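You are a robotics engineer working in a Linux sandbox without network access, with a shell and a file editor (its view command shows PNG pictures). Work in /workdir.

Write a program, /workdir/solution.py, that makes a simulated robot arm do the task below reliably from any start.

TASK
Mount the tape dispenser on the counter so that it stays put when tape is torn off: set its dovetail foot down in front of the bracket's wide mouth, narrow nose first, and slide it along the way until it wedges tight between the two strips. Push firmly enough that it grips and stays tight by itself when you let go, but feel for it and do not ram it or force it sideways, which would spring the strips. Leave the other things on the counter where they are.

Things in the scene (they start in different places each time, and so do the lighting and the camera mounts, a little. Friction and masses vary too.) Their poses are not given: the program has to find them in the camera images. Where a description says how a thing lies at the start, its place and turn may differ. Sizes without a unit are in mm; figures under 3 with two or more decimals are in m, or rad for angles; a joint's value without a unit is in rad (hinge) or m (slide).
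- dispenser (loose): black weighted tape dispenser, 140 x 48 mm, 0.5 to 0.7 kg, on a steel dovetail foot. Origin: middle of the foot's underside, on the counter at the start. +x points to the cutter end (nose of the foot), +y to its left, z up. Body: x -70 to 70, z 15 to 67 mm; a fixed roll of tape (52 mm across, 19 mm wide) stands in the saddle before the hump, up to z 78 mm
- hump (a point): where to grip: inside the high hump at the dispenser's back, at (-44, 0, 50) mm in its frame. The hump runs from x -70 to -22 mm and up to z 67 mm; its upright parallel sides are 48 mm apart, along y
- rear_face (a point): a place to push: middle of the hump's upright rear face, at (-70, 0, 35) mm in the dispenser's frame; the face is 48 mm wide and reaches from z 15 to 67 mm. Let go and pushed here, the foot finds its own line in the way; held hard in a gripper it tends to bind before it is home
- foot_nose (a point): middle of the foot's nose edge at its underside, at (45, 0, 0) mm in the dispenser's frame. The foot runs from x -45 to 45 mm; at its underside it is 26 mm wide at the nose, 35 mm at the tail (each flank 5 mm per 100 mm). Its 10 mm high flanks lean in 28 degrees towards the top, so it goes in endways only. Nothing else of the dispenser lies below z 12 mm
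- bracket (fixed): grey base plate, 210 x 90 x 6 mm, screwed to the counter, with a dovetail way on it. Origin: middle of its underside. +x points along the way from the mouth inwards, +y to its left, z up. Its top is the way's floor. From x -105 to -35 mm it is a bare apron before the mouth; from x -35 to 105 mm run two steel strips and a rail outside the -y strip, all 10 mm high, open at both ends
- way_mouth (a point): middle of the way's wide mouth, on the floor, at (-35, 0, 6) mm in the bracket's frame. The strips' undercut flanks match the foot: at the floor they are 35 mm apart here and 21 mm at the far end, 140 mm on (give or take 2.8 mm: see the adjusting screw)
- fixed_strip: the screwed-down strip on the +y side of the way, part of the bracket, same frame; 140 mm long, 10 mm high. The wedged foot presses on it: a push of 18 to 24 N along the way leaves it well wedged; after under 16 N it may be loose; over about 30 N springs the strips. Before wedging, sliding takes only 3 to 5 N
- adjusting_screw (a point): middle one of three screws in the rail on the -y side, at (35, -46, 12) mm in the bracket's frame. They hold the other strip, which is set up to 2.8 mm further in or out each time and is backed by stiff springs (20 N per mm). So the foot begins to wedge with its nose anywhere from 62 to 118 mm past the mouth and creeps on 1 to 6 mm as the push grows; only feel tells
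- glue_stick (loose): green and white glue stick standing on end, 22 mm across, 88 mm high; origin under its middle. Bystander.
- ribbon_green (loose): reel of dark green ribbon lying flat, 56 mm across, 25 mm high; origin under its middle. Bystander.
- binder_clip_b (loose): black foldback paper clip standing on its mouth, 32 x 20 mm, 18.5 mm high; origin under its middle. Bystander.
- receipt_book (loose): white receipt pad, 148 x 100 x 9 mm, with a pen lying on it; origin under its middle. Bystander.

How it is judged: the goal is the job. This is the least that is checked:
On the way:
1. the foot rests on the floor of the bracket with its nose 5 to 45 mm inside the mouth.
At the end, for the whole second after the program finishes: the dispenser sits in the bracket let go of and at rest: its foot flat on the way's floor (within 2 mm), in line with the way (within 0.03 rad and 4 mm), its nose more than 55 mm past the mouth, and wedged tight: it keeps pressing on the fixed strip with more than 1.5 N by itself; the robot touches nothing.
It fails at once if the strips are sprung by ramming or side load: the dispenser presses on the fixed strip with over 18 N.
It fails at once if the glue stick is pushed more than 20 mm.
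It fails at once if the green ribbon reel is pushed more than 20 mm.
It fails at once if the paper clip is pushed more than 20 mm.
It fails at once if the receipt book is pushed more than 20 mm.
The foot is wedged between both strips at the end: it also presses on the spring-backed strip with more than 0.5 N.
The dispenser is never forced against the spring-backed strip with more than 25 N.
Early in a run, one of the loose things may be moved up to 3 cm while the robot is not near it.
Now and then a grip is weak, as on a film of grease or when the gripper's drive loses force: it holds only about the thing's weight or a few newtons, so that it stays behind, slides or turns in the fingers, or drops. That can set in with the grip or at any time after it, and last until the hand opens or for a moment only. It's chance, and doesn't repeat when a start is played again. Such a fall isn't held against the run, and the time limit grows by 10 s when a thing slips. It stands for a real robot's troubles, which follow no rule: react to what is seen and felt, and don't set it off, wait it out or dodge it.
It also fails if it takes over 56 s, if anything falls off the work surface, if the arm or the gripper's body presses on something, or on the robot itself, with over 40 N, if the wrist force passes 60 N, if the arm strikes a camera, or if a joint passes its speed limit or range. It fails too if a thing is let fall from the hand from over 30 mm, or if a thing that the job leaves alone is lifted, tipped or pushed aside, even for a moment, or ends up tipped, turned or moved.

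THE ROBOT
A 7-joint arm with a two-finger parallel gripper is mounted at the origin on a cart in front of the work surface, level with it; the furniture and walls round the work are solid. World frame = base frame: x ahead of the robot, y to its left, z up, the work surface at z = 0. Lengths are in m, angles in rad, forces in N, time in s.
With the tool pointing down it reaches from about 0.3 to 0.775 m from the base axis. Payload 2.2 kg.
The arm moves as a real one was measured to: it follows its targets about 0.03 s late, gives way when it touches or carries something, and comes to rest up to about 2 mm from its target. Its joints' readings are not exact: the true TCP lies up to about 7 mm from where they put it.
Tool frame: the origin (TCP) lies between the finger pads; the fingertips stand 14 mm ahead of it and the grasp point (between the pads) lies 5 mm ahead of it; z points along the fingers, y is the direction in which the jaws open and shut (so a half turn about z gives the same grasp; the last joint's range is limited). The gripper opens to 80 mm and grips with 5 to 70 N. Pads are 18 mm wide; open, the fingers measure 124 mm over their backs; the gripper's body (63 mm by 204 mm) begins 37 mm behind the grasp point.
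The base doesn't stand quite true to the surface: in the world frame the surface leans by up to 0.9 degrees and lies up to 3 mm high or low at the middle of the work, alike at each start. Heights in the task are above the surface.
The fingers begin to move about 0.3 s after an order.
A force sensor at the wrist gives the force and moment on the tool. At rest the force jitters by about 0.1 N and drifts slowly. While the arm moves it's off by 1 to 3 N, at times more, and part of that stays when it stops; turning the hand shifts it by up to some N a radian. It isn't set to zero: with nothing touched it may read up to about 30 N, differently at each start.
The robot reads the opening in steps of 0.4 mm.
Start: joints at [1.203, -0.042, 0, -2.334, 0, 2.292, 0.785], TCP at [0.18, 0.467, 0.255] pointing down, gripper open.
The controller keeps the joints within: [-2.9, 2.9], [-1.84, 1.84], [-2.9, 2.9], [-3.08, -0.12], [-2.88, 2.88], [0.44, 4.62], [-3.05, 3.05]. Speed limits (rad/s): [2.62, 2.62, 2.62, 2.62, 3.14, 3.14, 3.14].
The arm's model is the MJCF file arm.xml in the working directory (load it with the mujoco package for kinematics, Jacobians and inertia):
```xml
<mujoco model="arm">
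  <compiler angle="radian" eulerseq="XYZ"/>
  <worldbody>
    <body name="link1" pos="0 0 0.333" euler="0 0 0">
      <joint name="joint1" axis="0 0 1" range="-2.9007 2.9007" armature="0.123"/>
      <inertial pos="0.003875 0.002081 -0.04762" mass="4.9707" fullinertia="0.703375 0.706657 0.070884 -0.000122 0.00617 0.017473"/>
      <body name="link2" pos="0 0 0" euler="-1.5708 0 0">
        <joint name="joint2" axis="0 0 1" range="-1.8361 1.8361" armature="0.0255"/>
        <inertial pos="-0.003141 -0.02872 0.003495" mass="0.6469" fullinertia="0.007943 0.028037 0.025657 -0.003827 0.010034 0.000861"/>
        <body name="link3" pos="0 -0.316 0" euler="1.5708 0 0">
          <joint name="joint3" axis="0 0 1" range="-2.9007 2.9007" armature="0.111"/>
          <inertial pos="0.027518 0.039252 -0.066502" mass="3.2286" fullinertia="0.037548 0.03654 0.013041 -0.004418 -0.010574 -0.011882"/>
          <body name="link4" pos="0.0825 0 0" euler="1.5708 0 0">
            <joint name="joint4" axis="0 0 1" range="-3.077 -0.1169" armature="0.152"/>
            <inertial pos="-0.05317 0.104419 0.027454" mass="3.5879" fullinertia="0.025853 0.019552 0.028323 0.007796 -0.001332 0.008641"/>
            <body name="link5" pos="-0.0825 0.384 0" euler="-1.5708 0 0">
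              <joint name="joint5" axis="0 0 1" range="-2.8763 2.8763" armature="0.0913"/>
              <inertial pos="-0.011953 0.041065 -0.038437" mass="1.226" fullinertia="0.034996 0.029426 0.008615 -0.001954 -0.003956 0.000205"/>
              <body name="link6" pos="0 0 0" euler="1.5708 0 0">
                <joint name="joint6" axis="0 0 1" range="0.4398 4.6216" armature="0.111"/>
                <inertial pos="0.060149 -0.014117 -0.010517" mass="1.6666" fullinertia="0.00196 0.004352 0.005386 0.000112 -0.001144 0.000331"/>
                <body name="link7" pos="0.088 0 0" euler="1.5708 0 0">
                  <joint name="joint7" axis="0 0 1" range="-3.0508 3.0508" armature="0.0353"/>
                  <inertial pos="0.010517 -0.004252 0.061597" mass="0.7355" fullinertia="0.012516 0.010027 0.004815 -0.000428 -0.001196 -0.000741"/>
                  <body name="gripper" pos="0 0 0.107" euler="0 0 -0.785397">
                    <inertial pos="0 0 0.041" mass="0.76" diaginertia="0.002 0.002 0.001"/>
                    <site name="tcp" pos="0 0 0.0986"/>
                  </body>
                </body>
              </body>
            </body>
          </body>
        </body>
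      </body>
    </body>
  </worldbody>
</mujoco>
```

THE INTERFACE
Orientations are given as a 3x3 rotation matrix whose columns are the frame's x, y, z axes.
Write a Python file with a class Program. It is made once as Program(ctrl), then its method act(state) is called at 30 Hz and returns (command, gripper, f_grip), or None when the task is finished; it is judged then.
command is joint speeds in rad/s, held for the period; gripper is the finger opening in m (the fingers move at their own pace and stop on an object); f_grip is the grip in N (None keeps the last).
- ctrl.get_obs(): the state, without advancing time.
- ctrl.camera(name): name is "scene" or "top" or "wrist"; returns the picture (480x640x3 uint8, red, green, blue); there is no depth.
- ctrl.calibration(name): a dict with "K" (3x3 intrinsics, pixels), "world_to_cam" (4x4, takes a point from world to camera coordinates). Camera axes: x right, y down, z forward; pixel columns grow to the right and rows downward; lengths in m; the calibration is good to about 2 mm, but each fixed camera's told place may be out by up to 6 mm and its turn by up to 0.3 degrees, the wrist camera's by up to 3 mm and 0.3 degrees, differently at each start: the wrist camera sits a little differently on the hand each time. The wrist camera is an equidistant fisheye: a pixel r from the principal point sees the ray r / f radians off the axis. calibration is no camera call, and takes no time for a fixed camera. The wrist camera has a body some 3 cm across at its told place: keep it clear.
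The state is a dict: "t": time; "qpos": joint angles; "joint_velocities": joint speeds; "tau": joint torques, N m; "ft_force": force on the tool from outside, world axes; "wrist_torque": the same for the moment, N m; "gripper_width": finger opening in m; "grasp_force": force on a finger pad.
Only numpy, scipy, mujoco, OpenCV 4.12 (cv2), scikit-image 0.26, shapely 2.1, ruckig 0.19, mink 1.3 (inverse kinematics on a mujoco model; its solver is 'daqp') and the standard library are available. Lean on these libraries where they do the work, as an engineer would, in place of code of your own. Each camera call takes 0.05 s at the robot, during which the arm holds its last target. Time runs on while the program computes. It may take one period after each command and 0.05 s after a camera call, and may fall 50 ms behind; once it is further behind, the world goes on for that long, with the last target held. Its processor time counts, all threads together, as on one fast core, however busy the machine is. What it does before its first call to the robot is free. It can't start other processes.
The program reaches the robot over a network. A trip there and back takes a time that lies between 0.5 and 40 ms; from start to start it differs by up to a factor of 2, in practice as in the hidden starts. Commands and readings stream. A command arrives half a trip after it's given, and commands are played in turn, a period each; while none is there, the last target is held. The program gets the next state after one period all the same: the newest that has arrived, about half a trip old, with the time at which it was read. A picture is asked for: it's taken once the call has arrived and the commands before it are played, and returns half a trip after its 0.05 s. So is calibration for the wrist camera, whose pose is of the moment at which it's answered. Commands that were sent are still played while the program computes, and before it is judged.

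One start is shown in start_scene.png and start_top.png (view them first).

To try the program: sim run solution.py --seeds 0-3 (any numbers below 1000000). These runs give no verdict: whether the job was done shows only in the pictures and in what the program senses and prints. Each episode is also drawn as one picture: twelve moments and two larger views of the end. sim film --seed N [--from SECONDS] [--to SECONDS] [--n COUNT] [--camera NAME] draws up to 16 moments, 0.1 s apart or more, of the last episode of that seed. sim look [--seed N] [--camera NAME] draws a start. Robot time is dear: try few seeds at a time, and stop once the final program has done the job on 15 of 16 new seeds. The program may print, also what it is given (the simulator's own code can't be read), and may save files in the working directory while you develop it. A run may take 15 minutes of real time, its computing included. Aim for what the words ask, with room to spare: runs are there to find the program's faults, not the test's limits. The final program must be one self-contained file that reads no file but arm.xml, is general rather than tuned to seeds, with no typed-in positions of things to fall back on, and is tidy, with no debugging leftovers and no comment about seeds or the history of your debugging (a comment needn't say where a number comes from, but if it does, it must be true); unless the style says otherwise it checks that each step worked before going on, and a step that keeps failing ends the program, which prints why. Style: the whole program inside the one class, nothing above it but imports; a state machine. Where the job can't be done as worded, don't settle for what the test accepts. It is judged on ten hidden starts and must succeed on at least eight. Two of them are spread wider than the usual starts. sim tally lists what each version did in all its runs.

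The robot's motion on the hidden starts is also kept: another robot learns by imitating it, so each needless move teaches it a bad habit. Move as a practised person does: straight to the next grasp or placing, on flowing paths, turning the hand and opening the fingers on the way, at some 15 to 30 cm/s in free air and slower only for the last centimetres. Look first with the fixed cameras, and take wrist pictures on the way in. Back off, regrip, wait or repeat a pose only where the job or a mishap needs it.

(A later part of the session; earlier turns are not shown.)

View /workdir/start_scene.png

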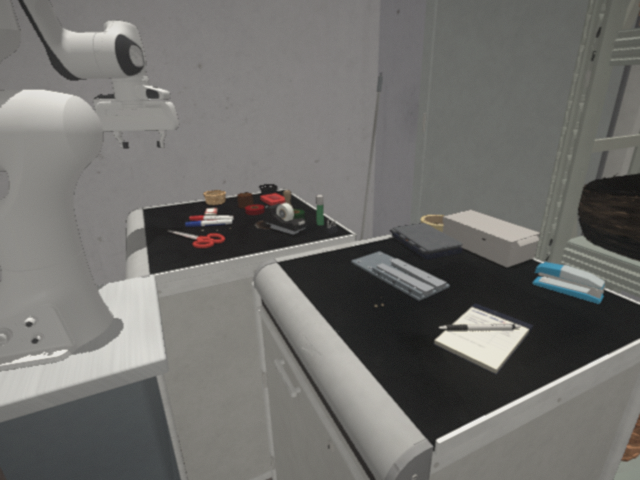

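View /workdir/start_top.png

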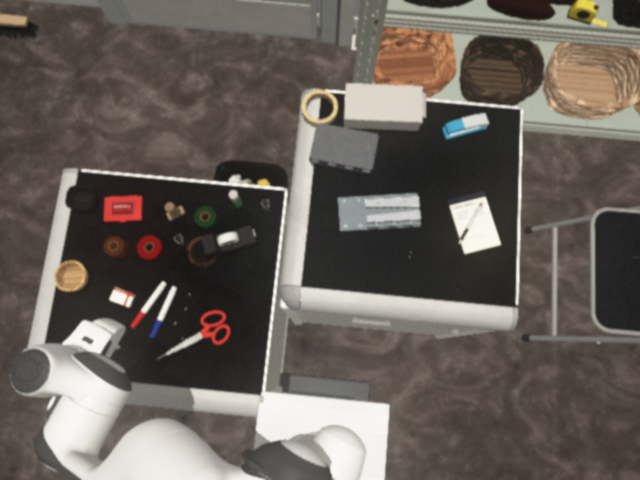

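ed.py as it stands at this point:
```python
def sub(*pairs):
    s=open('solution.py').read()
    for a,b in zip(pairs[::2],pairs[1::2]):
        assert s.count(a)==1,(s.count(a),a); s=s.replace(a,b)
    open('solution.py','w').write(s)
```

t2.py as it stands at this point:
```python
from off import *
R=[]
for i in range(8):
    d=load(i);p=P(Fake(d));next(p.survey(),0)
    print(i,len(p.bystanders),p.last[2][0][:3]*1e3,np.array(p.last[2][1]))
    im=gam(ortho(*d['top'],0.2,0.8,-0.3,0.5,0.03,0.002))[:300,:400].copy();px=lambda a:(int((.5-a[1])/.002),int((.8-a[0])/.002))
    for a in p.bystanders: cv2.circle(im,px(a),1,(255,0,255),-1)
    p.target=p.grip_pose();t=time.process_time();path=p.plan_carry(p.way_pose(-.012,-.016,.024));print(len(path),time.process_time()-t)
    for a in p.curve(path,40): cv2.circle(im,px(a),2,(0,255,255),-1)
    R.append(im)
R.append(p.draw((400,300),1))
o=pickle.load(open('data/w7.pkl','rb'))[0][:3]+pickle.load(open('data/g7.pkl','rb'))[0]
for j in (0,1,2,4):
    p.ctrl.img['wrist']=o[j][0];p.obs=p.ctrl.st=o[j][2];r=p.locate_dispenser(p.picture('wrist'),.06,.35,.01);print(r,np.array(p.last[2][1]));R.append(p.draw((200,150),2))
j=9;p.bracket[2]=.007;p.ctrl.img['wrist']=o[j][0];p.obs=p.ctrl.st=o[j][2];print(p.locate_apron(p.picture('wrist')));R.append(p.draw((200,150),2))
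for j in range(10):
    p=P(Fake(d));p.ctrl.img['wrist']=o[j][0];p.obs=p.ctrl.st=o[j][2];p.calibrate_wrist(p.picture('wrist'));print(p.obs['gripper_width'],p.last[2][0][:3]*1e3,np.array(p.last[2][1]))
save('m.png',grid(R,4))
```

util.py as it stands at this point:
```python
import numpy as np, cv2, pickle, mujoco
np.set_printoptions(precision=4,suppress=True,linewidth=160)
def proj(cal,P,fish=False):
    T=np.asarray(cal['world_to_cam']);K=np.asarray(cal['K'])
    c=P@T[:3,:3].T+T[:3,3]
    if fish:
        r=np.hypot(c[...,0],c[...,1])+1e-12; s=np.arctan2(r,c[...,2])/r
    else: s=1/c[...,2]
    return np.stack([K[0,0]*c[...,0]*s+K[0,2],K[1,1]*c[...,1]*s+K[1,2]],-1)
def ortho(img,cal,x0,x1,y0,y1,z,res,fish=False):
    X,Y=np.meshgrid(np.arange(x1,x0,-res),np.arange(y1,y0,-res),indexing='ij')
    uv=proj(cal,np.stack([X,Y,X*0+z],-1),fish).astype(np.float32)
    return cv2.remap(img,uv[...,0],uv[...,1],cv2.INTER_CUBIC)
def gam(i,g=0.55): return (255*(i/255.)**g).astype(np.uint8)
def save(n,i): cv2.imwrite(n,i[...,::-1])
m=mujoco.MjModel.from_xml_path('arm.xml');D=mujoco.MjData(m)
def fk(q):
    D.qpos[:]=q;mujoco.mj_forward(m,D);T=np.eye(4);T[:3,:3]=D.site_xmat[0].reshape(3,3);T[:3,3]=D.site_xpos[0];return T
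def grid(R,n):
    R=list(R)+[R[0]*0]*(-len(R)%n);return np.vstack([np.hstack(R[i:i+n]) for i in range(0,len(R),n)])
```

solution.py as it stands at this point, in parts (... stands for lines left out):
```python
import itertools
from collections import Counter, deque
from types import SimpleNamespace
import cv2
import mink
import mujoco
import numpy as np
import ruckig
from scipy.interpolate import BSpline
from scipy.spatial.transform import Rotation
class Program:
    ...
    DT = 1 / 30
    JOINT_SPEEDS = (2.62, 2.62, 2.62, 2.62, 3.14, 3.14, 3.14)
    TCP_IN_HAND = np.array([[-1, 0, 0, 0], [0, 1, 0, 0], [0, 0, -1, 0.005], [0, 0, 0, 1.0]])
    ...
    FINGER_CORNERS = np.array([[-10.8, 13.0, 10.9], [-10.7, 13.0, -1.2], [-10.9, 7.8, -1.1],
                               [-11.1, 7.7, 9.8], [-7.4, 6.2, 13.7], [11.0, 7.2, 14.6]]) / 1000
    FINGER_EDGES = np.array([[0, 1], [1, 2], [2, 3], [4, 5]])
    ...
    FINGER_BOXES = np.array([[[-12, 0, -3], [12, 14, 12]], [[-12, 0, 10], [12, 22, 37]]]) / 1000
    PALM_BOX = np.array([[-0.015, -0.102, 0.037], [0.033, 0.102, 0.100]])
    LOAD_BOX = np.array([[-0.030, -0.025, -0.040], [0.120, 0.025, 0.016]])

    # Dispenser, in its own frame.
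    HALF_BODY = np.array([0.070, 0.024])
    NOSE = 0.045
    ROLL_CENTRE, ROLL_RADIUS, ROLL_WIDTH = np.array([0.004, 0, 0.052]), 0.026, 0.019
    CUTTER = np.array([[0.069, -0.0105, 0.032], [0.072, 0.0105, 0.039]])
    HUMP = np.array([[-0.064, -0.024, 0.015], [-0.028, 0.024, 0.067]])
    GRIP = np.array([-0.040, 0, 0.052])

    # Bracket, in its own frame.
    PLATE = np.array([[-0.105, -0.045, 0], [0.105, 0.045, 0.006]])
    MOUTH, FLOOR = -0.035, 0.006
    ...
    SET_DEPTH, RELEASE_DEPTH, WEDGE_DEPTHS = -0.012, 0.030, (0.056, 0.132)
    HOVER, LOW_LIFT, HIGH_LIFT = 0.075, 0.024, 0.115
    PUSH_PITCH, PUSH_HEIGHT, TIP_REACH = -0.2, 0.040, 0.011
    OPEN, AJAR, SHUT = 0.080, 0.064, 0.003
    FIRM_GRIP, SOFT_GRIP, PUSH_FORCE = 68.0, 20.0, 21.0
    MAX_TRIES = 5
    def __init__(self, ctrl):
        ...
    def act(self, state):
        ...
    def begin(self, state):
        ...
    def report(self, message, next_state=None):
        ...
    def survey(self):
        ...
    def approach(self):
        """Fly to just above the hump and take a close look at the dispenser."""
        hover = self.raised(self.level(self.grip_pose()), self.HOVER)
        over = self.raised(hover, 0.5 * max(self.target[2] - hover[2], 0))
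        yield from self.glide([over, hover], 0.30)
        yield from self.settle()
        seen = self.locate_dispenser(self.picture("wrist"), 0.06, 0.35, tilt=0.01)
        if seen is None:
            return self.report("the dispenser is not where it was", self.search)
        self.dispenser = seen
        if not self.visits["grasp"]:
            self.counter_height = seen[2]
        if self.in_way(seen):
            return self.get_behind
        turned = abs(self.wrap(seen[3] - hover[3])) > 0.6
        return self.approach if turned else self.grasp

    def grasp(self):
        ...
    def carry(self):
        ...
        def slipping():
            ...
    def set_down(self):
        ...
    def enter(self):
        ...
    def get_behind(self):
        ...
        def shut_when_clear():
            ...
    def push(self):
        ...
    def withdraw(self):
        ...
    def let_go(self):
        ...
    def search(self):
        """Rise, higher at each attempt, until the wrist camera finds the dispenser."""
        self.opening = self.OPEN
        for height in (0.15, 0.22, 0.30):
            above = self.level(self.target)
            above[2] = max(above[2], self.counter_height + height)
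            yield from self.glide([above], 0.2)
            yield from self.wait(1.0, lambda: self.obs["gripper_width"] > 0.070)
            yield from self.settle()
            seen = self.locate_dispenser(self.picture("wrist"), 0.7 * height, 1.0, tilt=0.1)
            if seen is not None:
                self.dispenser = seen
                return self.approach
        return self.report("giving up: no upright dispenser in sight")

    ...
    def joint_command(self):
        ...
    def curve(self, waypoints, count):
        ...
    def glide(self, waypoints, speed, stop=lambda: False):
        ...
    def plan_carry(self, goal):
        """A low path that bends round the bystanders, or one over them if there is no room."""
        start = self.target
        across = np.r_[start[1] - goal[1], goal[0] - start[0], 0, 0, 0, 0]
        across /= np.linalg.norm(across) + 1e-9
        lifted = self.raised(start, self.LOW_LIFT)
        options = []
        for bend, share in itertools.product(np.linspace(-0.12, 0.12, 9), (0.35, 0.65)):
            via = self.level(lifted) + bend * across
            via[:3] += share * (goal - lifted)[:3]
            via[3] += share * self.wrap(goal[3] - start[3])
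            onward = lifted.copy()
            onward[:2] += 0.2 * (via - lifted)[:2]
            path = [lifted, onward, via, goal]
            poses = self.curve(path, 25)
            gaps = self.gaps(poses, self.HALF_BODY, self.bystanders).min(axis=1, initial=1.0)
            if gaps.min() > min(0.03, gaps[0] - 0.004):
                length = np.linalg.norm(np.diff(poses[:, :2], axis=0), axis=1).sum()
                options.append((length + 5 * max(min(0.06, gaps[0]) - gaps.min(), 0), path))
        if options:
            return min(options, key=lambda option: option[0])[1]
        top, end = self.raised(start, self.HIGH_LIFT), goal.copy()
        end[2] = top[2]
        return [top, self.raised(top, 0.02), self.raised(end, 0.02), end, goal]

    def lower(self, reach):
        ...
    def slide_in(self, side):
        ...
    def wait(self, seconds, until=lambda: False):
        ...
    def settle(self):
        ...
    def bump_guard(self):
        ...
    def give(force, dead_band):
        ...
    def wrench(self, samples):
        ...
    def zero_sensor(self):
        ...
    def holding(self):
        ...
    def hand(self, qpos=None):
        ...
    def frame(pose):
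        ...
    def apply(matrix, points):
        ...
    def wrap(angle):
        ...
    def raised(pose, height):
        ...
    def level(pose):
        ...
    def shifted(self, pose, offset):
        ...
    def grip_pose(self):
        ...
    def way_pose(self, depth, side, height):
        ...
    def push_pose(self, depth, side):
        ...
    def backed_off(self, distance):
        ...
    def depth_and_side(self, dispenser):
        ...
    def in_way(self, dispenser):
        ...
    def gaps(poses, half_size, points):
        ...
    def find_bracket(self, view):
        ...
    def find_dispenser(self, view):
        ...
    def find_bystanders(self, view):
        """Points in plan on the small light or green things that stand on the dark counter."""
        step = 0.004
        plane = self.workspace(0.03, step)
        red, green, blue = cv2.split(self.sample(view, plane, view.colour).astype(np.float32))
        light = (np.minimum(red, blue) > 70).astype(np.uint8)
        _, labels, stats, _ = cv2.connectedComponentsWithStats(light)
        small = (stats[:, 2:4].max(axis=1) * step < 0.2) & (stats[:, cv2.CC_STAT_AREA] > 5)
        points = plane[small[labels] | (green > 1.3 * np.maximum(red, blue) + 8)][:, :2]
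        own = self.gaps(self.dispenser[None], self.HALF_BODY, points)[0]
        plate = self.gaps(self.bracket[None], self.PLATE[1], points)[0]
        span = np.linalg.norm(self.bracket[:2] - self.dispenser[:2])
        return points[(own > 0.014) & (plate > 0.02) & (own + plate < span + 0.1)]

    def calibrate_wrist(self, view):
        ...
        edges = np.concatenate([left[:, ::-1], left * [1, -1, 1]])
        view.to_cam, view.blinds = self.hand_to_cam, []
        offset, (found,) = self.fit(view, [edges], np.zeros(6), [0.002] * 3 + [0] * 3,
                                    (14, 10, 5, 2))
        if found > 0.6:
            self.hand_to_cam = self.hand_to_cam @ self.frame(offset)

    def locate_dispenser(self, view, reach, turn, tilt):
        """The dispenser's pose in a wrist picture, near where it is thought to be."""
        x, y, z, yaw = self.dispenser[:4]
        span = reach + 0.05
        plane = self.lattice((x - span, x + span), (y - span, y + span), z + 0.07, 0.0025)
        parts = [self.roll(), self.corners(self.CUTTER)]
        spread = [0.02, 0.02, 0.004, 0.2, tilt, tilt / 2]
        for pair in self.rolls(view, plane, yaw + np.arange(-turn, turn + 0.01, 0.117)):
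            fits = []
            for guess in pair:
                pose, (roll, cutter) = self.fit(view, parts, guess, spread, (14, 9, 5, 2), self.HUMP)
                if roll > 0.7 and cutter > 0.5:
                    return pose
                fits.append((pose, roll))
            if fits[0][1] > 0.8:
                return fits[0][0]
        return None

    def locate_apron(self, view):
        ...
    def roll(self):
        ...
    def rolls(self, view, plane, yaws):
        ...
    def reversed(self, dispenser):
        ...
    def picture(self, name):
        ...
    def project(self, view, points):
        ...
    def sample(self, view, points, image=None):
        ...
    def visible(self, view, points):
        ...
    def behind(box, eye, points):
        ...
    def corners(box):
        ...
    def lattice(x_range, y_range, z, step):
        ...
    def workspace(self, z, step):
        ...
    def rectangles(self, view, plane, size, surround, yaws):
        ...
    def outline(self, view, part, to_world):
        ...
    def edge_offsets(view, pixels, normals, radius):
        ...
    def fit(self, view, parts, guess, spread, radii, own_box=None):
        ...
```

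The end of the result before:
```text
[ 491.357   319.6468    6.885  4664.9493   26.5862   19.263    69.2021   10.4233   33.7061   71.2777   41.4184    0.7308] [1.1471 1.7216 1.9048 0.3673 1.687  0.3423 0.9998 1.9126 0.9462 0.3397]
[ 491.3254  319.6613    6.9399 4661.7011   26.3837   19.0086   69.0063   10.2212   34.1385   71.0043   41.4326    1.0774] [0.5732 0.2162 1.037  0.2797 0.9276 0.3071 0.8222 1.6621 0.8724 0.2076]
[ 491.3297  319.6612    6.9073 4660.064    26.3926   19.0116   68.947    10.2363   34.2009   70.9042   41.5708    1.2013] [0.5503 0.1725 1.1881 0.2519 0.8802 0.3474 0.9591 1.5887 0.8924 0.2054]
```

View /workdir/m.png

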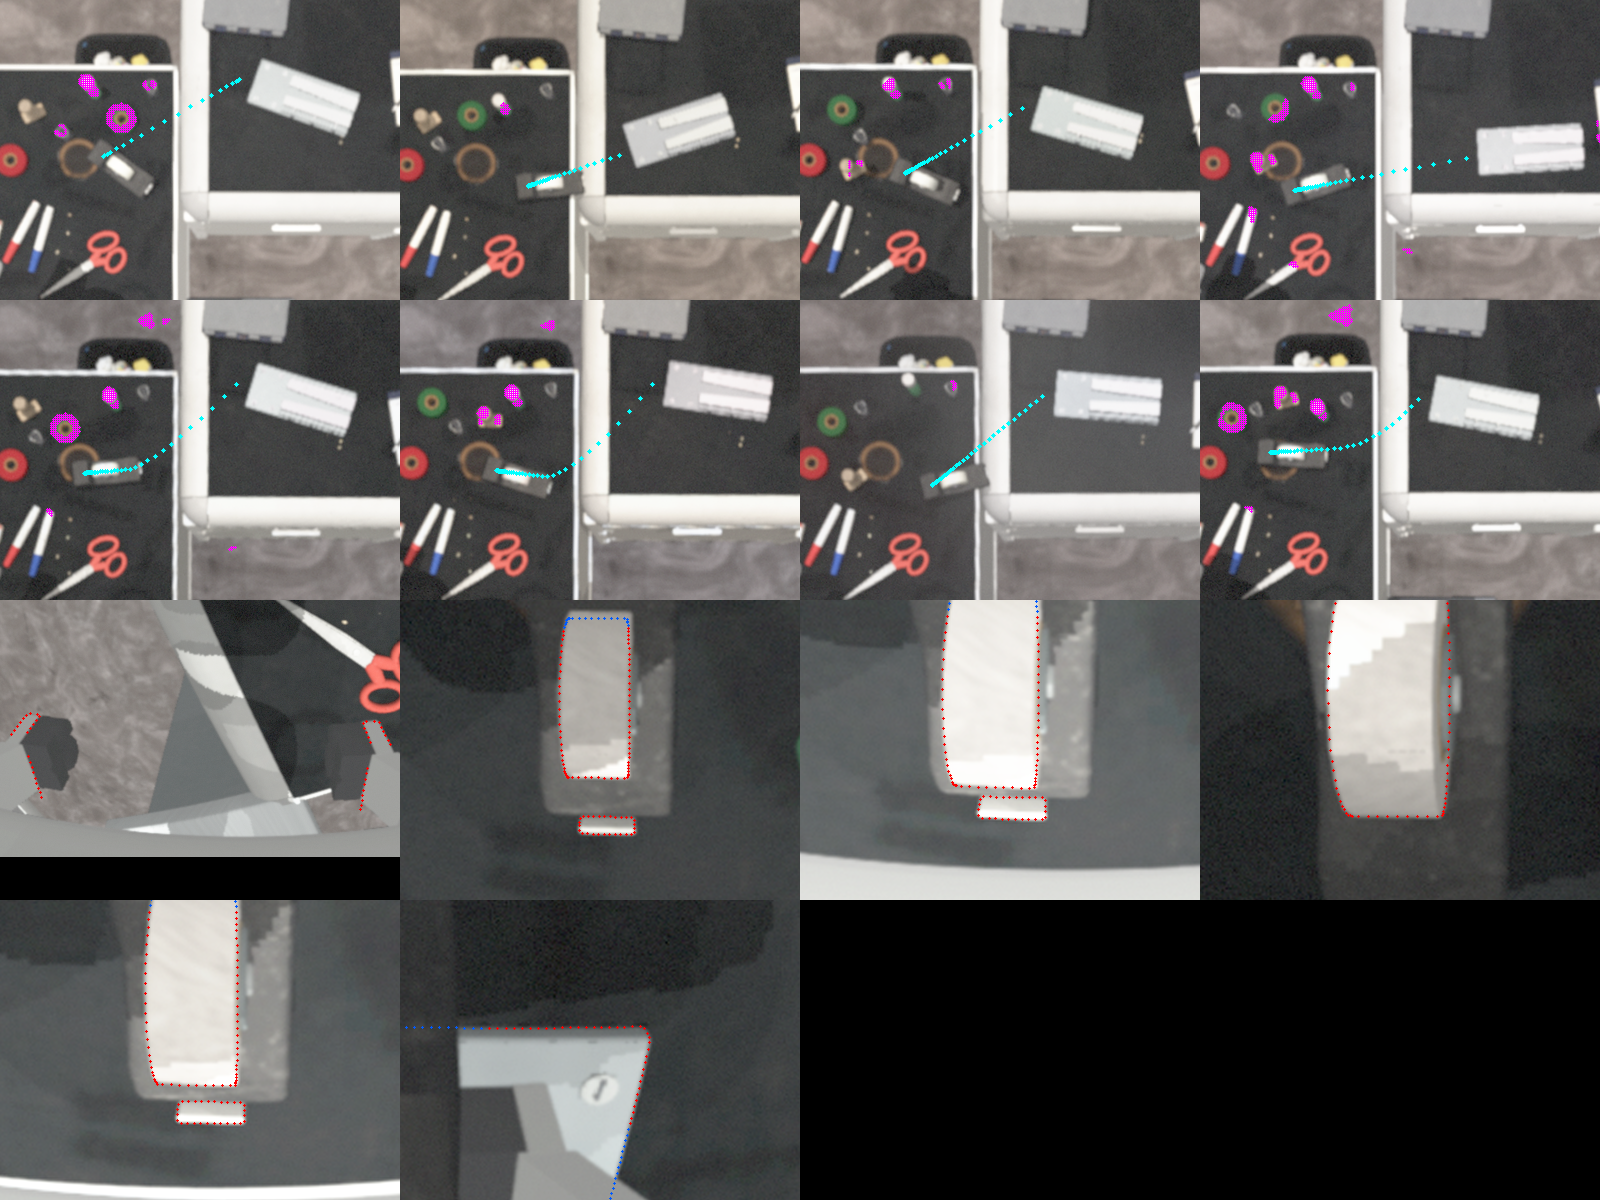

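```bash
cd /workdir; python3 - <<'E'
from ed import sub
sub("np.array([0.004, 0, 0.052]), 0.026, 0.019","np.array([0.004, 0, 0.052]), 0.0264, 0.019",
"[[0.069, -0.0105, 0.032], [0.072, 0.0105, 0.039]]","[[0.069, -0.0092, 0.0342], [0.071, 0.0112, 0.0416]]",
"[0.02, 0.02, 0.004, 0.2, tilt, tilt / 2]","[0.02, 0.02, 0.008, 0.2, tilt, tilt / 2]","0.35, tilt=0.01)","0.35)",
", 1.0, tilt=0.1)",", 1.0)","reach, turn, tilt):","reach, turn):",
"        spread = [0.02,","        tilt = 0.1 if self.visits[\"let_go\"] else 0.003\n        spread = [0.02,",
"np.linspace(-0.12, 0.12, 9)","np.linspace(-0.18, 0.18, 13)",
"            gaps = self.gaps(poses, self.HALF_BODY, self.bystanders).min(axis=1, initial=1.0)",
"            poses[:, :2] -= self.GRIP[0] * np.c_[np.cos(poses[:, 3]), np.sin(poses[:, 3])]\n            gaps = self.gaps(poses, self.HALF_BODY, self.bystanders).min(axis=1, initial=1.0)",
"span + 0.1)","span + 0.15)")
E
python3 t2.py | sed -n '2~2p;17,21p' | head -14
cat > wrap.txt <<'E'

import pickle
Base = Program
class Program(Base):
    def __init__(s, ctrl):
        super().__init__(ctrl); s.L=[]; s.V=[]; s.F=[]; s.name='survey'; s.o0=s.obs
        s.tag=int(abs(s.cameras['top']['world_to_cam'][0][3])*1e6); print('tag',s.tag)
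    def begin(s, st):
        s.name=st.__name__ if st else 'end'; s.F.append((s.obs['t'],s.name,np.array(s.dispenser),np.array(s.bracket)))
        return super().begin(st)
    def picture(s,n):
        v=super().picture(n); s.V.append((s.name,n,dict(vars(v)),s.obs,np.array(s.dispenser),np.array(s.bracket),s.hand_to_cam)); return v
    def act(s,st):
        r=super().act(st); s.L.append((s.name,st,s.target.copy(),s.hand(),s.wrench(1),s.grip_force))
        if r is None:
            print(' '.join(f'{n}@{t:.1f}' for t,n,*_ in s.F))
            pickle.dump(dict(L=s.L,V=s.V,F=s.F,cams=s.cameras,o0=s.o0),open(f'/workdir/data/r_{s.tag}.pkl','wb'))
        return r
E
cat > go.sh <<'E'
#!/bin/bash
cd /workdir; cat solution.py wrap.txt $2 > dbg.py; sim run dbg.py --seeds $1 | tee last.txt | grep -v 'printed:\|tag '
awk '/^seed [0-9]+:/{s=$2+0} /tag /{system("mv data/r_"$2".pkl data/run"s".pkl")}' last.txt
E
cat > show.py <<'E'
from util import *
import sys
d=pickle.load(open(f'data/run{sys.argv[1]}.pkl','rb'));b=d['F'][-1][3];c,s=np.cos(b[3]),np.sin(b[3]);R=np.array([[c,-s,0],[s,c,0],[0,0,1]])
for t,n,a,bb in d['F']: print('%.1f'%t,n,a,bb[:4])
for n,st,tg,h,w,g in d['L'][::int(sys.argv[2])]:
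    if n in sys.argv[3:]: print('%.2f'%st['t'],n,((h[:3]-b[:3])@R*1e3).round(1),((tg[:3]-h[:3])@R*1e3).round(1),'F',(w[:3]@R).round(1),(w[3:]@R).round(2),round(st['gripper_width']*1e3,1),round(st['grasp_force']))
E
bash go.sh 0-1; python3 show.py 0 3 set_down enter get_behind push withdraw
```

```text
4 0.018836759999999897
4 0.048164394000000055
4 0.035209370999999656
4 0.06520987200000006
4 0.06195701899999939
4 0.06254896100000007
4 0.03283857300000026
4 0.04662825900000023
seed 0: ran (14.58 s, 0.21 s of it while the program computed)
  peaks (forces smoothed over 0.04 s; joint_speed as a share of its limit): {'wrist_N': 20.49, 'joint_speed': 0.32}
    13.3 s: wedged with 20.6 N, nose 74 mm in
    approach@0.0 grasp@2.2 carry@3.9 set_down@6.1 enter@7.0 get_behind@8.2 push@9.8 withdraw@12.5 end@13.3
seed 1: ran (9.86 s, 0.48 s of it while the program computed)
  peaks (forces smoothed over 0.04 s; joint_speed as a share of its limit): {'wrist_N': 12.31, 'joint_speed': 0.32}
    4.4 s: the dispenser slipped on the way
    8.3 s: giving up: no upright dispenser in sight
    approach@0.0 grasp@2.2 carry@3.8 let_go@4.4 search@5.4 end@8.3
seed 0 drawn, picture: /workdir/pics/film_12_0.png
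seed 1 drawn, picture: /workdir/pics/film_12_1.png
2 run
0.0 approach [0.4642 0.2605 0.     4.0979 0.     0.    ] [ 0.6119 -0.1093  0.      4.3691]
2.2 grasp [ 0.4607  0.2613  0.0047  4.0807  0.0037 -0.0001] [ 0.6119 -0.1093  0.      4.3691]
3.9 carry [ 0.4607  0.2613  0.0047  4.0807  0.0037 -0.0001] [ 0.6119 -0.1093  0.      4.3691]
6.1 set_down [ 0.4607  0.2613  0.0047  4.0807  0.0037 -0.0001] [ 0.6119 -0.1093  0.0047  4.3691]
7.0 enter [ 0.4607  0.2613  0.0047  4.0807  0.0037 -0.0001] [ 0.612  -0.1104  0.0053  4.3687]
8.2 get_behind [ 0.6298 -0.061   0.0112 -1.9146  0.0004 -0.0008] [ 0.612  -0.1104  0.0053  4.3687]
9.8 push [ 0.6298 -0.061   0.0112 -1.9146  0.0004 -0.0008] [ 0.612  -0.1104  0.0053  4.3687]
12.5 withdraw [ 0.615  -0.1049  0.0108 -1.9128  0.      0.    ] [ 0.612  -0.1104  0.0053  4.3687]
13.3 end [ 0.615  -0.1049  0.0108 -1.9128  0.      0.    ] [ 0.612  -0.1104  0.0053  4.3687]
6.17 set_down [-132.9  -17.1   77.6] [-0.   0.8  3.7] F [-0.4 -0.5 -6.1] [ 0.09  0.3  -0.01] 46.9 68
6.27 set_down [-132.8  -17.1   77.6] [0.1 3.4 2.6] F [-0.  -0.5 -6.2] [ 0.01  0.27 -0.02] 46.9 68
6.37 set_down [-132.5  -15.4   77.2] [ 0.4  8.1 -0.3] F [ 0.1 -1.7 -5.5] [-0.12  0.25 -0.03] 46.9 68
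6.47 set_down [-131.9   -8.8   74.1] [ 0.2  7.3 -2.9] F [ 0.2 -0.9 -4.9] [ 0.04  0.28 -0.01] 46.9 68
6.57 set_down [-130.6   -1.8   67. ] [-1.   1.9 -0.7] F [ 0.8  0.8 -6. ] [ 0.29  0.24 -0.01] 46.9 68
6.67 set_down [-129.9   -0.5   60. ] [-1.7  0.7  5.4] F [ 0.3  0.6 -7.8] [ 0.11  0.18 -0.02] 46.9 68
6.77 set_down [-131.    -0.7   59.7] [-0.5  0.9  4. ] F [-0.1 -0.5 -6.4] [ 0.02  0.28 -0.01] 46.9 68
6.87 set_down [-131.5   -0.4   60.8] [-0.1  0.6  0.4] F [ 0.1 -0.2 -5.2] [ 0.11  0.21 -0.01] 46.9 68
6.97 set_down [-131.2   -1.1   58.5] [-0.4  1.3  0.2] F [-1.  -0.5 -2.7] [0.02 0.29 0.01] 46.9 68
7.07 enter [-131.6   -0.9   58.1] [1.4 1.4 0.6] F [-0.9 -1.7 -0.7] [-0.22  0.34 -0.06] 47.2 20
7.17 enter [-131.4   -0.8   58.1] [4.1 1.6 0.5] F [-2.7 -2.4  0.4] [-0.44  0.66 -0.09] 47.2 20
7.27 enter [-130.1   -0.2   58.1] [5.8 1.2 0.5] F [-3.4 -1.8 -0.7] [-0.21  0.77 -0.07] 47.2 20
7.37 enter [-126.7    1.    58.1] [ 5.3 -0.2  0.5] F [-3.4 -0.9  0.2] [-0.11  0.79 -0.05] 47.2 20
7.47 enter [-123.     1.6   58.1] [ 4.7 -1.2  0.5] F [-3.  -0.3 -0.1] [ 0.09  0.74 -0.01] 47.2 20
7.57 enter [-120.2    1.2   58.1] [ 4.8 -1.2  0.6] F [-3.2  0.3 -0.4] [0.19 0.74 0.03] 47.2 20
7.67 enter [-117.5    0.8   58.1] [ 5.1 -1.   0.6] F [-3.2 -0.  -0.7] [0.18 0.75 0.  ] 47.2 20
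7.77 enter [-114.4    0.4   58. ] [ 5.7 -0.8  0.6] F [-3.3 -0.2 -0.2] [ 0.15  0.75 -0.01] 47.2 20
7.87 enter [-110.7    0.2   58. ] [ 7.1 -0.7  0.6] F [-3.6  0.   0. ] [ 0.1   0.79 -0.  ] 47.2 20
7.97 enter [-105.6    0.1   58. ] [ 6.9 -0.6  0.7] F [-3.2 -0.4 -0.2] [ 0.06  0.74 -0.01] 47.2 20
8.07 enter [-99.8   0.2  58. ] [ 6.2 -0.7  0.7] F [-3.2 -0.6 -0.3] [0.07 0.71 0.01] 47.2 20
8.17 enter [-94.9   0.2  57.9] [ 4.4 -0.8  0.7] F [-2.5 -0.6 -0.3] [ 0.08  0.66 -0.  ] 47.2 20
8.27 get_behind [-91.7   0.1  57.9] [ 1.8 -0.7  0.7] F [-2.3 -0.2 -0.5] [0.09 0.63 0.  ] 47.2 20
8.37 get_behind [-91.2   0.1  57.9] [ 1.3 -0.7  0.7] F [-1.7 -0.1 -0.7] [ 0.15  0.51 -0.01] 47.2 20
8.47 get_behind [-91.2   0.1  57.9] [ 1.3 -0.7  0.7] F [-1.7 -0.1 -0.5] [ 0.18  0.46 -0.  ] 47.2 20
8.57 get_behind [-91.2   0.1  57.9] [ 1.3 -0.7  0.7] F [-0.8 -0.6 -0. ] [-0.05  0.13 -0.  ] 47.6 0
8.67 get_behind [-90.6  -0.   57.8] [ 0.8 -0.6  0.9] F [ 0.3 -0.4 -0.2] [ 0.02  0.02 -0.01] 55.2 0
8.77 get_behind [-90.5   0.   57.8] [-0.7 -0.6  0.5] F [-0.2 -0.3  0. ] [ 0.04  0.06 -0.01] 62.4 0
8.87 get_behind [-90.8  -0.1  57.8] [-6.2 -0.5 -0.8] F [ 0.8 -0.3 -0.2] [ 0.06  0.01 -0.01] 63.9 0
8.97 get_behind [-95.6  -1.1  57.2] [-12.3   0.7  -2.6] F [ 2.7 -0.6  1. ] [ 0.   -0.03 -0.01] 63.9 0
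9.07 get_behind [-109.    -1.9   54.6] [-11.8   1.7  -2.9] F [ 1.2 -0.8  0.4] [ 0.03  0.16 -0.  ] 63.9 0
9.17 get_behind [-125.3   -2.7   50.6] [-7.8  2.6 -1.7] F [-0.6 -0.2 -0.4] [ 0.01  0.4  -0.01] 63.9 0
9.27 get_behind [-137.6   -2.5   47.4] [-4.2  2.5 -0.5] F [-1.   0.1 -0.5] [0.02 0.49 0.01] 63.9 0
9.37 get_behind [-145.2   -1.6   45.7] [0.  1.6 0.4] F [-1.2 -0.2 -0.5] [0.05 0.59 0.  ] 63.9 0
9.47 get_behind [-147.4   -0.7   45.3] [1.9 0.8 0.7] F [-0.6 -0.2 -0.5] [0.02 0.58 0.  ] 59.3 0
9.57 get_behind [-146.    -0.    45.4] [0.5 0.1 0.6] F [ 0.3 -0.1 -0.3] [ 0.04  0.49 -0.  ] 49.9 0
9.67 get_behind [-145.4    0.2   45.4] [-0.1 -0.1  0.6] F [ 0.3 -0.4 -0.1] [0.04 0.51 0.  ] 40.1 0
9.77 get_behind [-145.4    0.2   45.4] [-0.1 -0.1  0.6] F [ 0.2 -0.4 -0.2] [0.05 0.5  0.  ] 29.9 0
9.87 push [-145.4    0.2   45.4] [ 1.9 -0.1  0.6] F [ 0.1 -0.  -0.1] [-0.01 -0.02 -0.  ] 20.0 0
9.97 push [-144.5    0.4   45.3] [ 5.7 -0.3  0.7] F [-0.7 -0.4 -0.2] [-0.01  0.08  0.  ] 9.8 0
10.07 push [-139.4    0.4   44.9] [ 5.6 -0.3  1.1] F [-0.8 -0.1 -0.5] [-0.02  0.02 -0.02] 3.8 0
10.17 push [-132.8    1.    45.2] [ 4.  -0.9  0.8] F [-0.3 -0.2 -0.1] [ 0.02 -0.   -0.  ] 3.0 0
10.27 push [-128.8    1.2   45.4] [ 4.9 -1.1  0.6] F [-2.6  0.2 -0.4] [ 0.05  0.59 -0.  ] 3.0 1
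10.37 push [-126.3    0.5   45.3] [ 7.1 -0.4  0.7] F [-3.4  0.3 -0.2] [0.02 0.74 0.  ] 3.0 1
10.47 push [-121.7    0.3   45.3] [ 7.  -0.2  0.7] F [-3.8  0.3 -0.3] [-0.01  0.68 -0.01] 3.0 1
10.57 push [-116.1    0.8   45.3] [ 5.9 -0.7  0.7] F [-2.7  0.3 -0. ] [ 0.    0.61 -0.01] 3.0 1
10.67 push [-111.4    0.8   45.3] [ 6.  -0.7  0.7] F [-2.9  0.7  0.3] [ 0.02  0.65 -0.  ] 3.0 1
10.77 push [-107.2    0.6   45.3] [ 6.5 -0.5  0.7] F [-3.2  0.  -0.1] [0.05 0.71 0.  ] 3.0 1
10.87 push [-102.8    0.7   45.2] [ 6.7 -0.6  0.8] F [-3.2  0.1 -0.4] [0.07 0.74 0.02] 3.0 2
10.97 push [-97.9   0.8  45.2] [ 6.4 -0.7  0.8] F [-4.   0.7 -0.7] [0.11 0.81 0.04] 3.0 2
11.07 push [-93.6   1.1  45.3] [ 6.6 -1.   0.7] F [-4.6  1.3 -0.9] [0.21 0.98 0.05] 3.0 2
11.17 push [-91.4   1.2  45.3] [ 8.1 -1.1  0.7] F [-8.4  0.9 -1. ] [0.25 1.83 0.07] 3.0 4
11.27 push [-90.7   1.   45.4] [10.4 -0.9  0.6] F [-11.1   1.5  -1.1] [0.32 2.38 0.07] 3.0 5
11.37 push [-89.9   0.9  45.5] [11.8 -0.8  0.5] F [-13.3   1.5  -1.2] [0.33 2.87 0.09] 3.0 6
11.47 push [-89.1   0.8  45.4] [12.8 -0.7  0.6] F [-15.2   1.7  -1.6] [0.35 3.27 0.07] 3.0 7
11.57 push [-88.7   0.8  45.5] [13.6 -0.7  0.5] F [-16.7   1.8  -1.4] [0.37 3.55 0.1 ] 3.0 7
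11.67 push [-88.3   0.8  45.5] [14.3 -0.6  0.5] F [-17.5   1.8  -1.2] [0.37 3.75 0.1 ] 3.0 8
11.77 push [-88.    0.8  45.5] [14.8 -0.5  0.5] F [-18.3   1.9  -1.4] [0.35 3.94 0.1 ] 3.0 8
11.87 push [-87.8   0.8  45.5] [15.1 -0.5  0.5] F [-18.9   1.8  -1.4] [0.35 4.06 0.09] 3.0 9
11.97 push [-87.6   0.8  45.5] [15.4 -0.4  0.5] F [-19.6   1.9  -1.5] [0.35 4.16 0.11] 3.0 9
12.07 push [-87.5   0.8  45.5] [15.6 -0.4  0.5] F [-19.7   2.   -1.5] [0.32 4.21 0.12] 3.0 9
12.17 push [-87.4   0.8  45.5] [15.8 -0.4  0.5] F [-20.1   1.8  -1.5] [0.3  4.28 0.1 ] 3.0 9
12.27 push [-87.3   0.8  45.5] [15.9 -0.3  0.5] F [-20.2   1.7  -1.5] [0.32 4.31 0.09] 3.0 9
12.37 push [-87.2   0.8  45.5] [16.  -0.3  0.5] F [-20.5   1.8  -1.5] [0.3  4.33 0.11] 3.0 9
12.47 withdraw [-87.2   0.8  45.5] [16.  -0.3  0.5] F [-20.7   1.6  -1.4] [0.3  4.36 0.09] 3.0 9
12.57 withdraw [-87.2   0.8  45.5] [14.5 -0.3  0.5] F [-20.3   1.8  -1.6] [0.33 4.29 0.09] 3.0 9
12.67 withdraw [-87.5   0.7  45.5] [ 8.1 -0.2  1.4] F [-16.3   2.5  -1.6] [0.53 3.52 0.12] 3.0 7
12.77 withdraw [-88.4   0.6  46. ] [-2.  -0.1  6.5] F [-5.5  1.1 -1.6] [0.25 1.27 0.05] 3.0 2
12.87 withdraw [-90.6   0.8  50.7] [-7.5 -0.3 14. ] F [ 1.6 -0.1 -2. ] [-0.03 -0.15 -0.01] 3.0 0
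12.97 withdraw [-99.5   2.1  64.8] [-1.2 -1.6 12.3] F [-1.   1.2  0.3] [0.06 0.13 0.01] 3.0 0
13.07 withdraw [-104.2    1.1   81. ] [ 3.1 -0.6  3.2] F [-1.9  0.1  1.4] [-0.04  0.09  0.01] 3.0 0
13.17 withdraw [-102.2    1.6   88.6] [ 1.1 -1.1 -2.7] F [0.1 0.2 1.9] [ 0.01 -0.05  0.01] 3.0 0
Traceback (most recent call last):
  File "/workdir/t2.py", line 14, in <module>
    p.ctrl.img['wrist']=o[j][0];p.obs=p.ctrl.st=o[j][2];r=p.locate_dispenser(p.picture('wrist'),.06,.35,.01);print(r,np.array(p.last[2][1]));R.append(p.draw((200,150),2))
                                                          ~~~~~~~~~~~~~~~~~~^^^^^^^^^^^^^^^^^^^^^^^^^^^^^^^^
TypeError: Program.locate_dispenser() takes 4 positional arguments but 5 were given
```

```bash
cd /workdir; python3 show.py 1 2 carry let_go; python3 -c "
from util import *
d=pickle.load(open('data/run1.pkl','rb'))
save('m.png',grid([gam(v[2]['colour'],.6) for v in d['V'][2:]],2))"
```

View /workdir/m.png

View /workdir/pics/film_12_0.png

```text
0.0 approach [0.432  0.2036 0.     4.8068 0.     0.    ] [ 0.5462 -0.0591  0.      5.0299]
2.2 grasp [ 0.4373  0.1975  0.0065  4.8197  0.0005 -0.0001] [ 0.5462 -0.0591  0.      5.0299]
3.8 carry [ 0.4373  0.1975  0.0065  4.8197  0.0005 -0.0001] [ 0.5462 -0.0591  0.      5.0299]
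4.4 let_go [ 0.4373  0.1975  0.0065  4.8197  0.0005 -0.0001] [ 0.5462 -0.0591  0.0065  5.0299]
5.4 search [ 0.4473  0.1715  0.0065 -1.4442  0.      0.    ] [ 0.5462 -0.0591  0.0065  5.0299]
8.3 end [ 0.4473  0.1715  0.0065 -1.4442  0.      0.    ] [ 0.5462 -0.0591  0.0065  5.0299]
3.86 carry [-316.6  -14.6   51.6] [-0.2 -0.5  0.6] F [ 0.3  1.1 -1.6] [ 0.26 -0.13  0.01] 46.9 68
3.92 carry [-316.6  -14.6   51.6] [-0.2 -0.5  2. ] F [ 0.4  0.9 -1.6] [ 0.21 -0.07  0.  ] 46.9 68
3.99 carry [-316.6  -14.4   51.8] [-0.1 -0.7  5.6] F [ 0.2  2.8 -2.1] [ 0.84 -0.1   0.12] 46.9 57
4.06 carry [-316.8  -13.9   53.3] [ 0.5 -1.2 10.8] F [ 0.2  0.9 -4.1] [ 0.18 -0.1   0.07] 46.9 39
4.12 carry [-316.8  -13.8   57.7] [ 3.  -1.3 16. ] F [ 0.4 -0.1 -4.6] [ 0.03 -0.07  0.05] 46.9 39
4.19 carry [-315.9  -13.8   66.5] [14.1 -1.4  9.7] F [-1.6 -1.8 -2.1] [-0.37  0.28 -0.09] 46.1 38
4.26 carry [-310.7  -14.2   77.5] [20.3 -1.  -0.9] F [-2.8 -0.2  2.3] [ 0.01  0.39 -0.02] 36.7 0
4.33 carry [-296.9  -14.1   83. ] [ 8.1 -1.2 -6.3] F [-0.1  0.3  3.1] [0.04 0.04 0.04] 23.4 0
4.39 let_go [-285.3  -13.3   82.6] [-3.5 -1.9 -5.9] F [-1.2  2.7  8.6] [ 0.53  0.59 -0.  ] 10.2 6
4.46 let_go [-284.9  -12.5   82.3] [-4.  -2.7 -5.6] F [ 3.7 -0.6 12.2] [-0.2  -0.85  0.02] 2.6 6
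4.53 let_go [-286.7  -13.    81.7] [-2.2 -2.2 -5.1] F [ 3.5  1.3 10.3] [ 0.13 -0.87  0.03] 0.8 5
4.59 let_go [-287.5  -13.3   81.3] [-1.4 -2.  -4.7] F [2.1 1.3 8.8] [ 0.26 -0.53  0.02] 0.4 4
4.66 let_go [-287.5  -13.1   81.3] [-1.3 -2.1 -4.6] F [1.8 1.5 8.5] [ 0.3  -0.42  0.03] 0.4 4
4.72 let_go [-287.6  -13.    81.3] [-1.3 -2.2 -4.6] F [1.3 1.9 8.7] [ 0.38 -0.31  0.01] 2.6 4
4.79 let_go [-287.6  -12.7   81.4] [-1.2 -2.6 -4.8] F [0.6 2.3 8.4] [ 0.46 -0.18  0.04] 7.9 4
4.86 let_go [-287.8  -12.4   81.6] [-1.1 -2.8 -4.9] F [0.5 2.4 9.3] [ 0.39 -0.18  0.02] 14.4 4
4.92 let_go [-287.9  -12.3   81.7] [-1. -3. -5.] F [ 0.9  1.8 10.9] [ 0.25 -0.24  0.03] 21.2 4
4.99 let_go [-287.9  -12.1   81.8] [-0.9 -3.1 -5.1] F [ 0.6  1.2 11.4] [ 0.12 -0.12  0.02] 27.6 5
5.06 let_go [-288.1  -12.1   81.8] [-0.8 -3.1 -5.1] F [ 0.6  0.8 12.3] [-0.07 -0.17  0.01] 34.4 5
5.12 let_go [-288.1  -12.1   81.8] [-0.8 -3.1 -5.1] F [ 0.   0.5 10.9] [-0.17 -0.01  0.  ] 41.2 4
5.19 let_go [-288.3  -12.5   81.6] [-0.6 -2.7 -4.9] F [-0.  -0.2 10.6] [-0.32  0.01  0.  ] 47.6 4
5.26 let_go [-288.5  -13.2   81.2] [-0.4 -2.  -4.5] F [-0.6 -0.8  9.1] [-0.46  0.06  0.01] 54.4 4
5.33 let_go [-288.6  -13.9   80.6] [-0.3 -1.3 -4. ] F [-0.5 -1.5  8.3] [-0.54  0.1  -0.02] 61.2 3
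5.39 let_go [-288.7  -14.4   80. ] [-0.2 -0.8 -3.3] F [-0.7 -1.6  6.4] [-0.55  0.14 -0.03] 67.7 3
```

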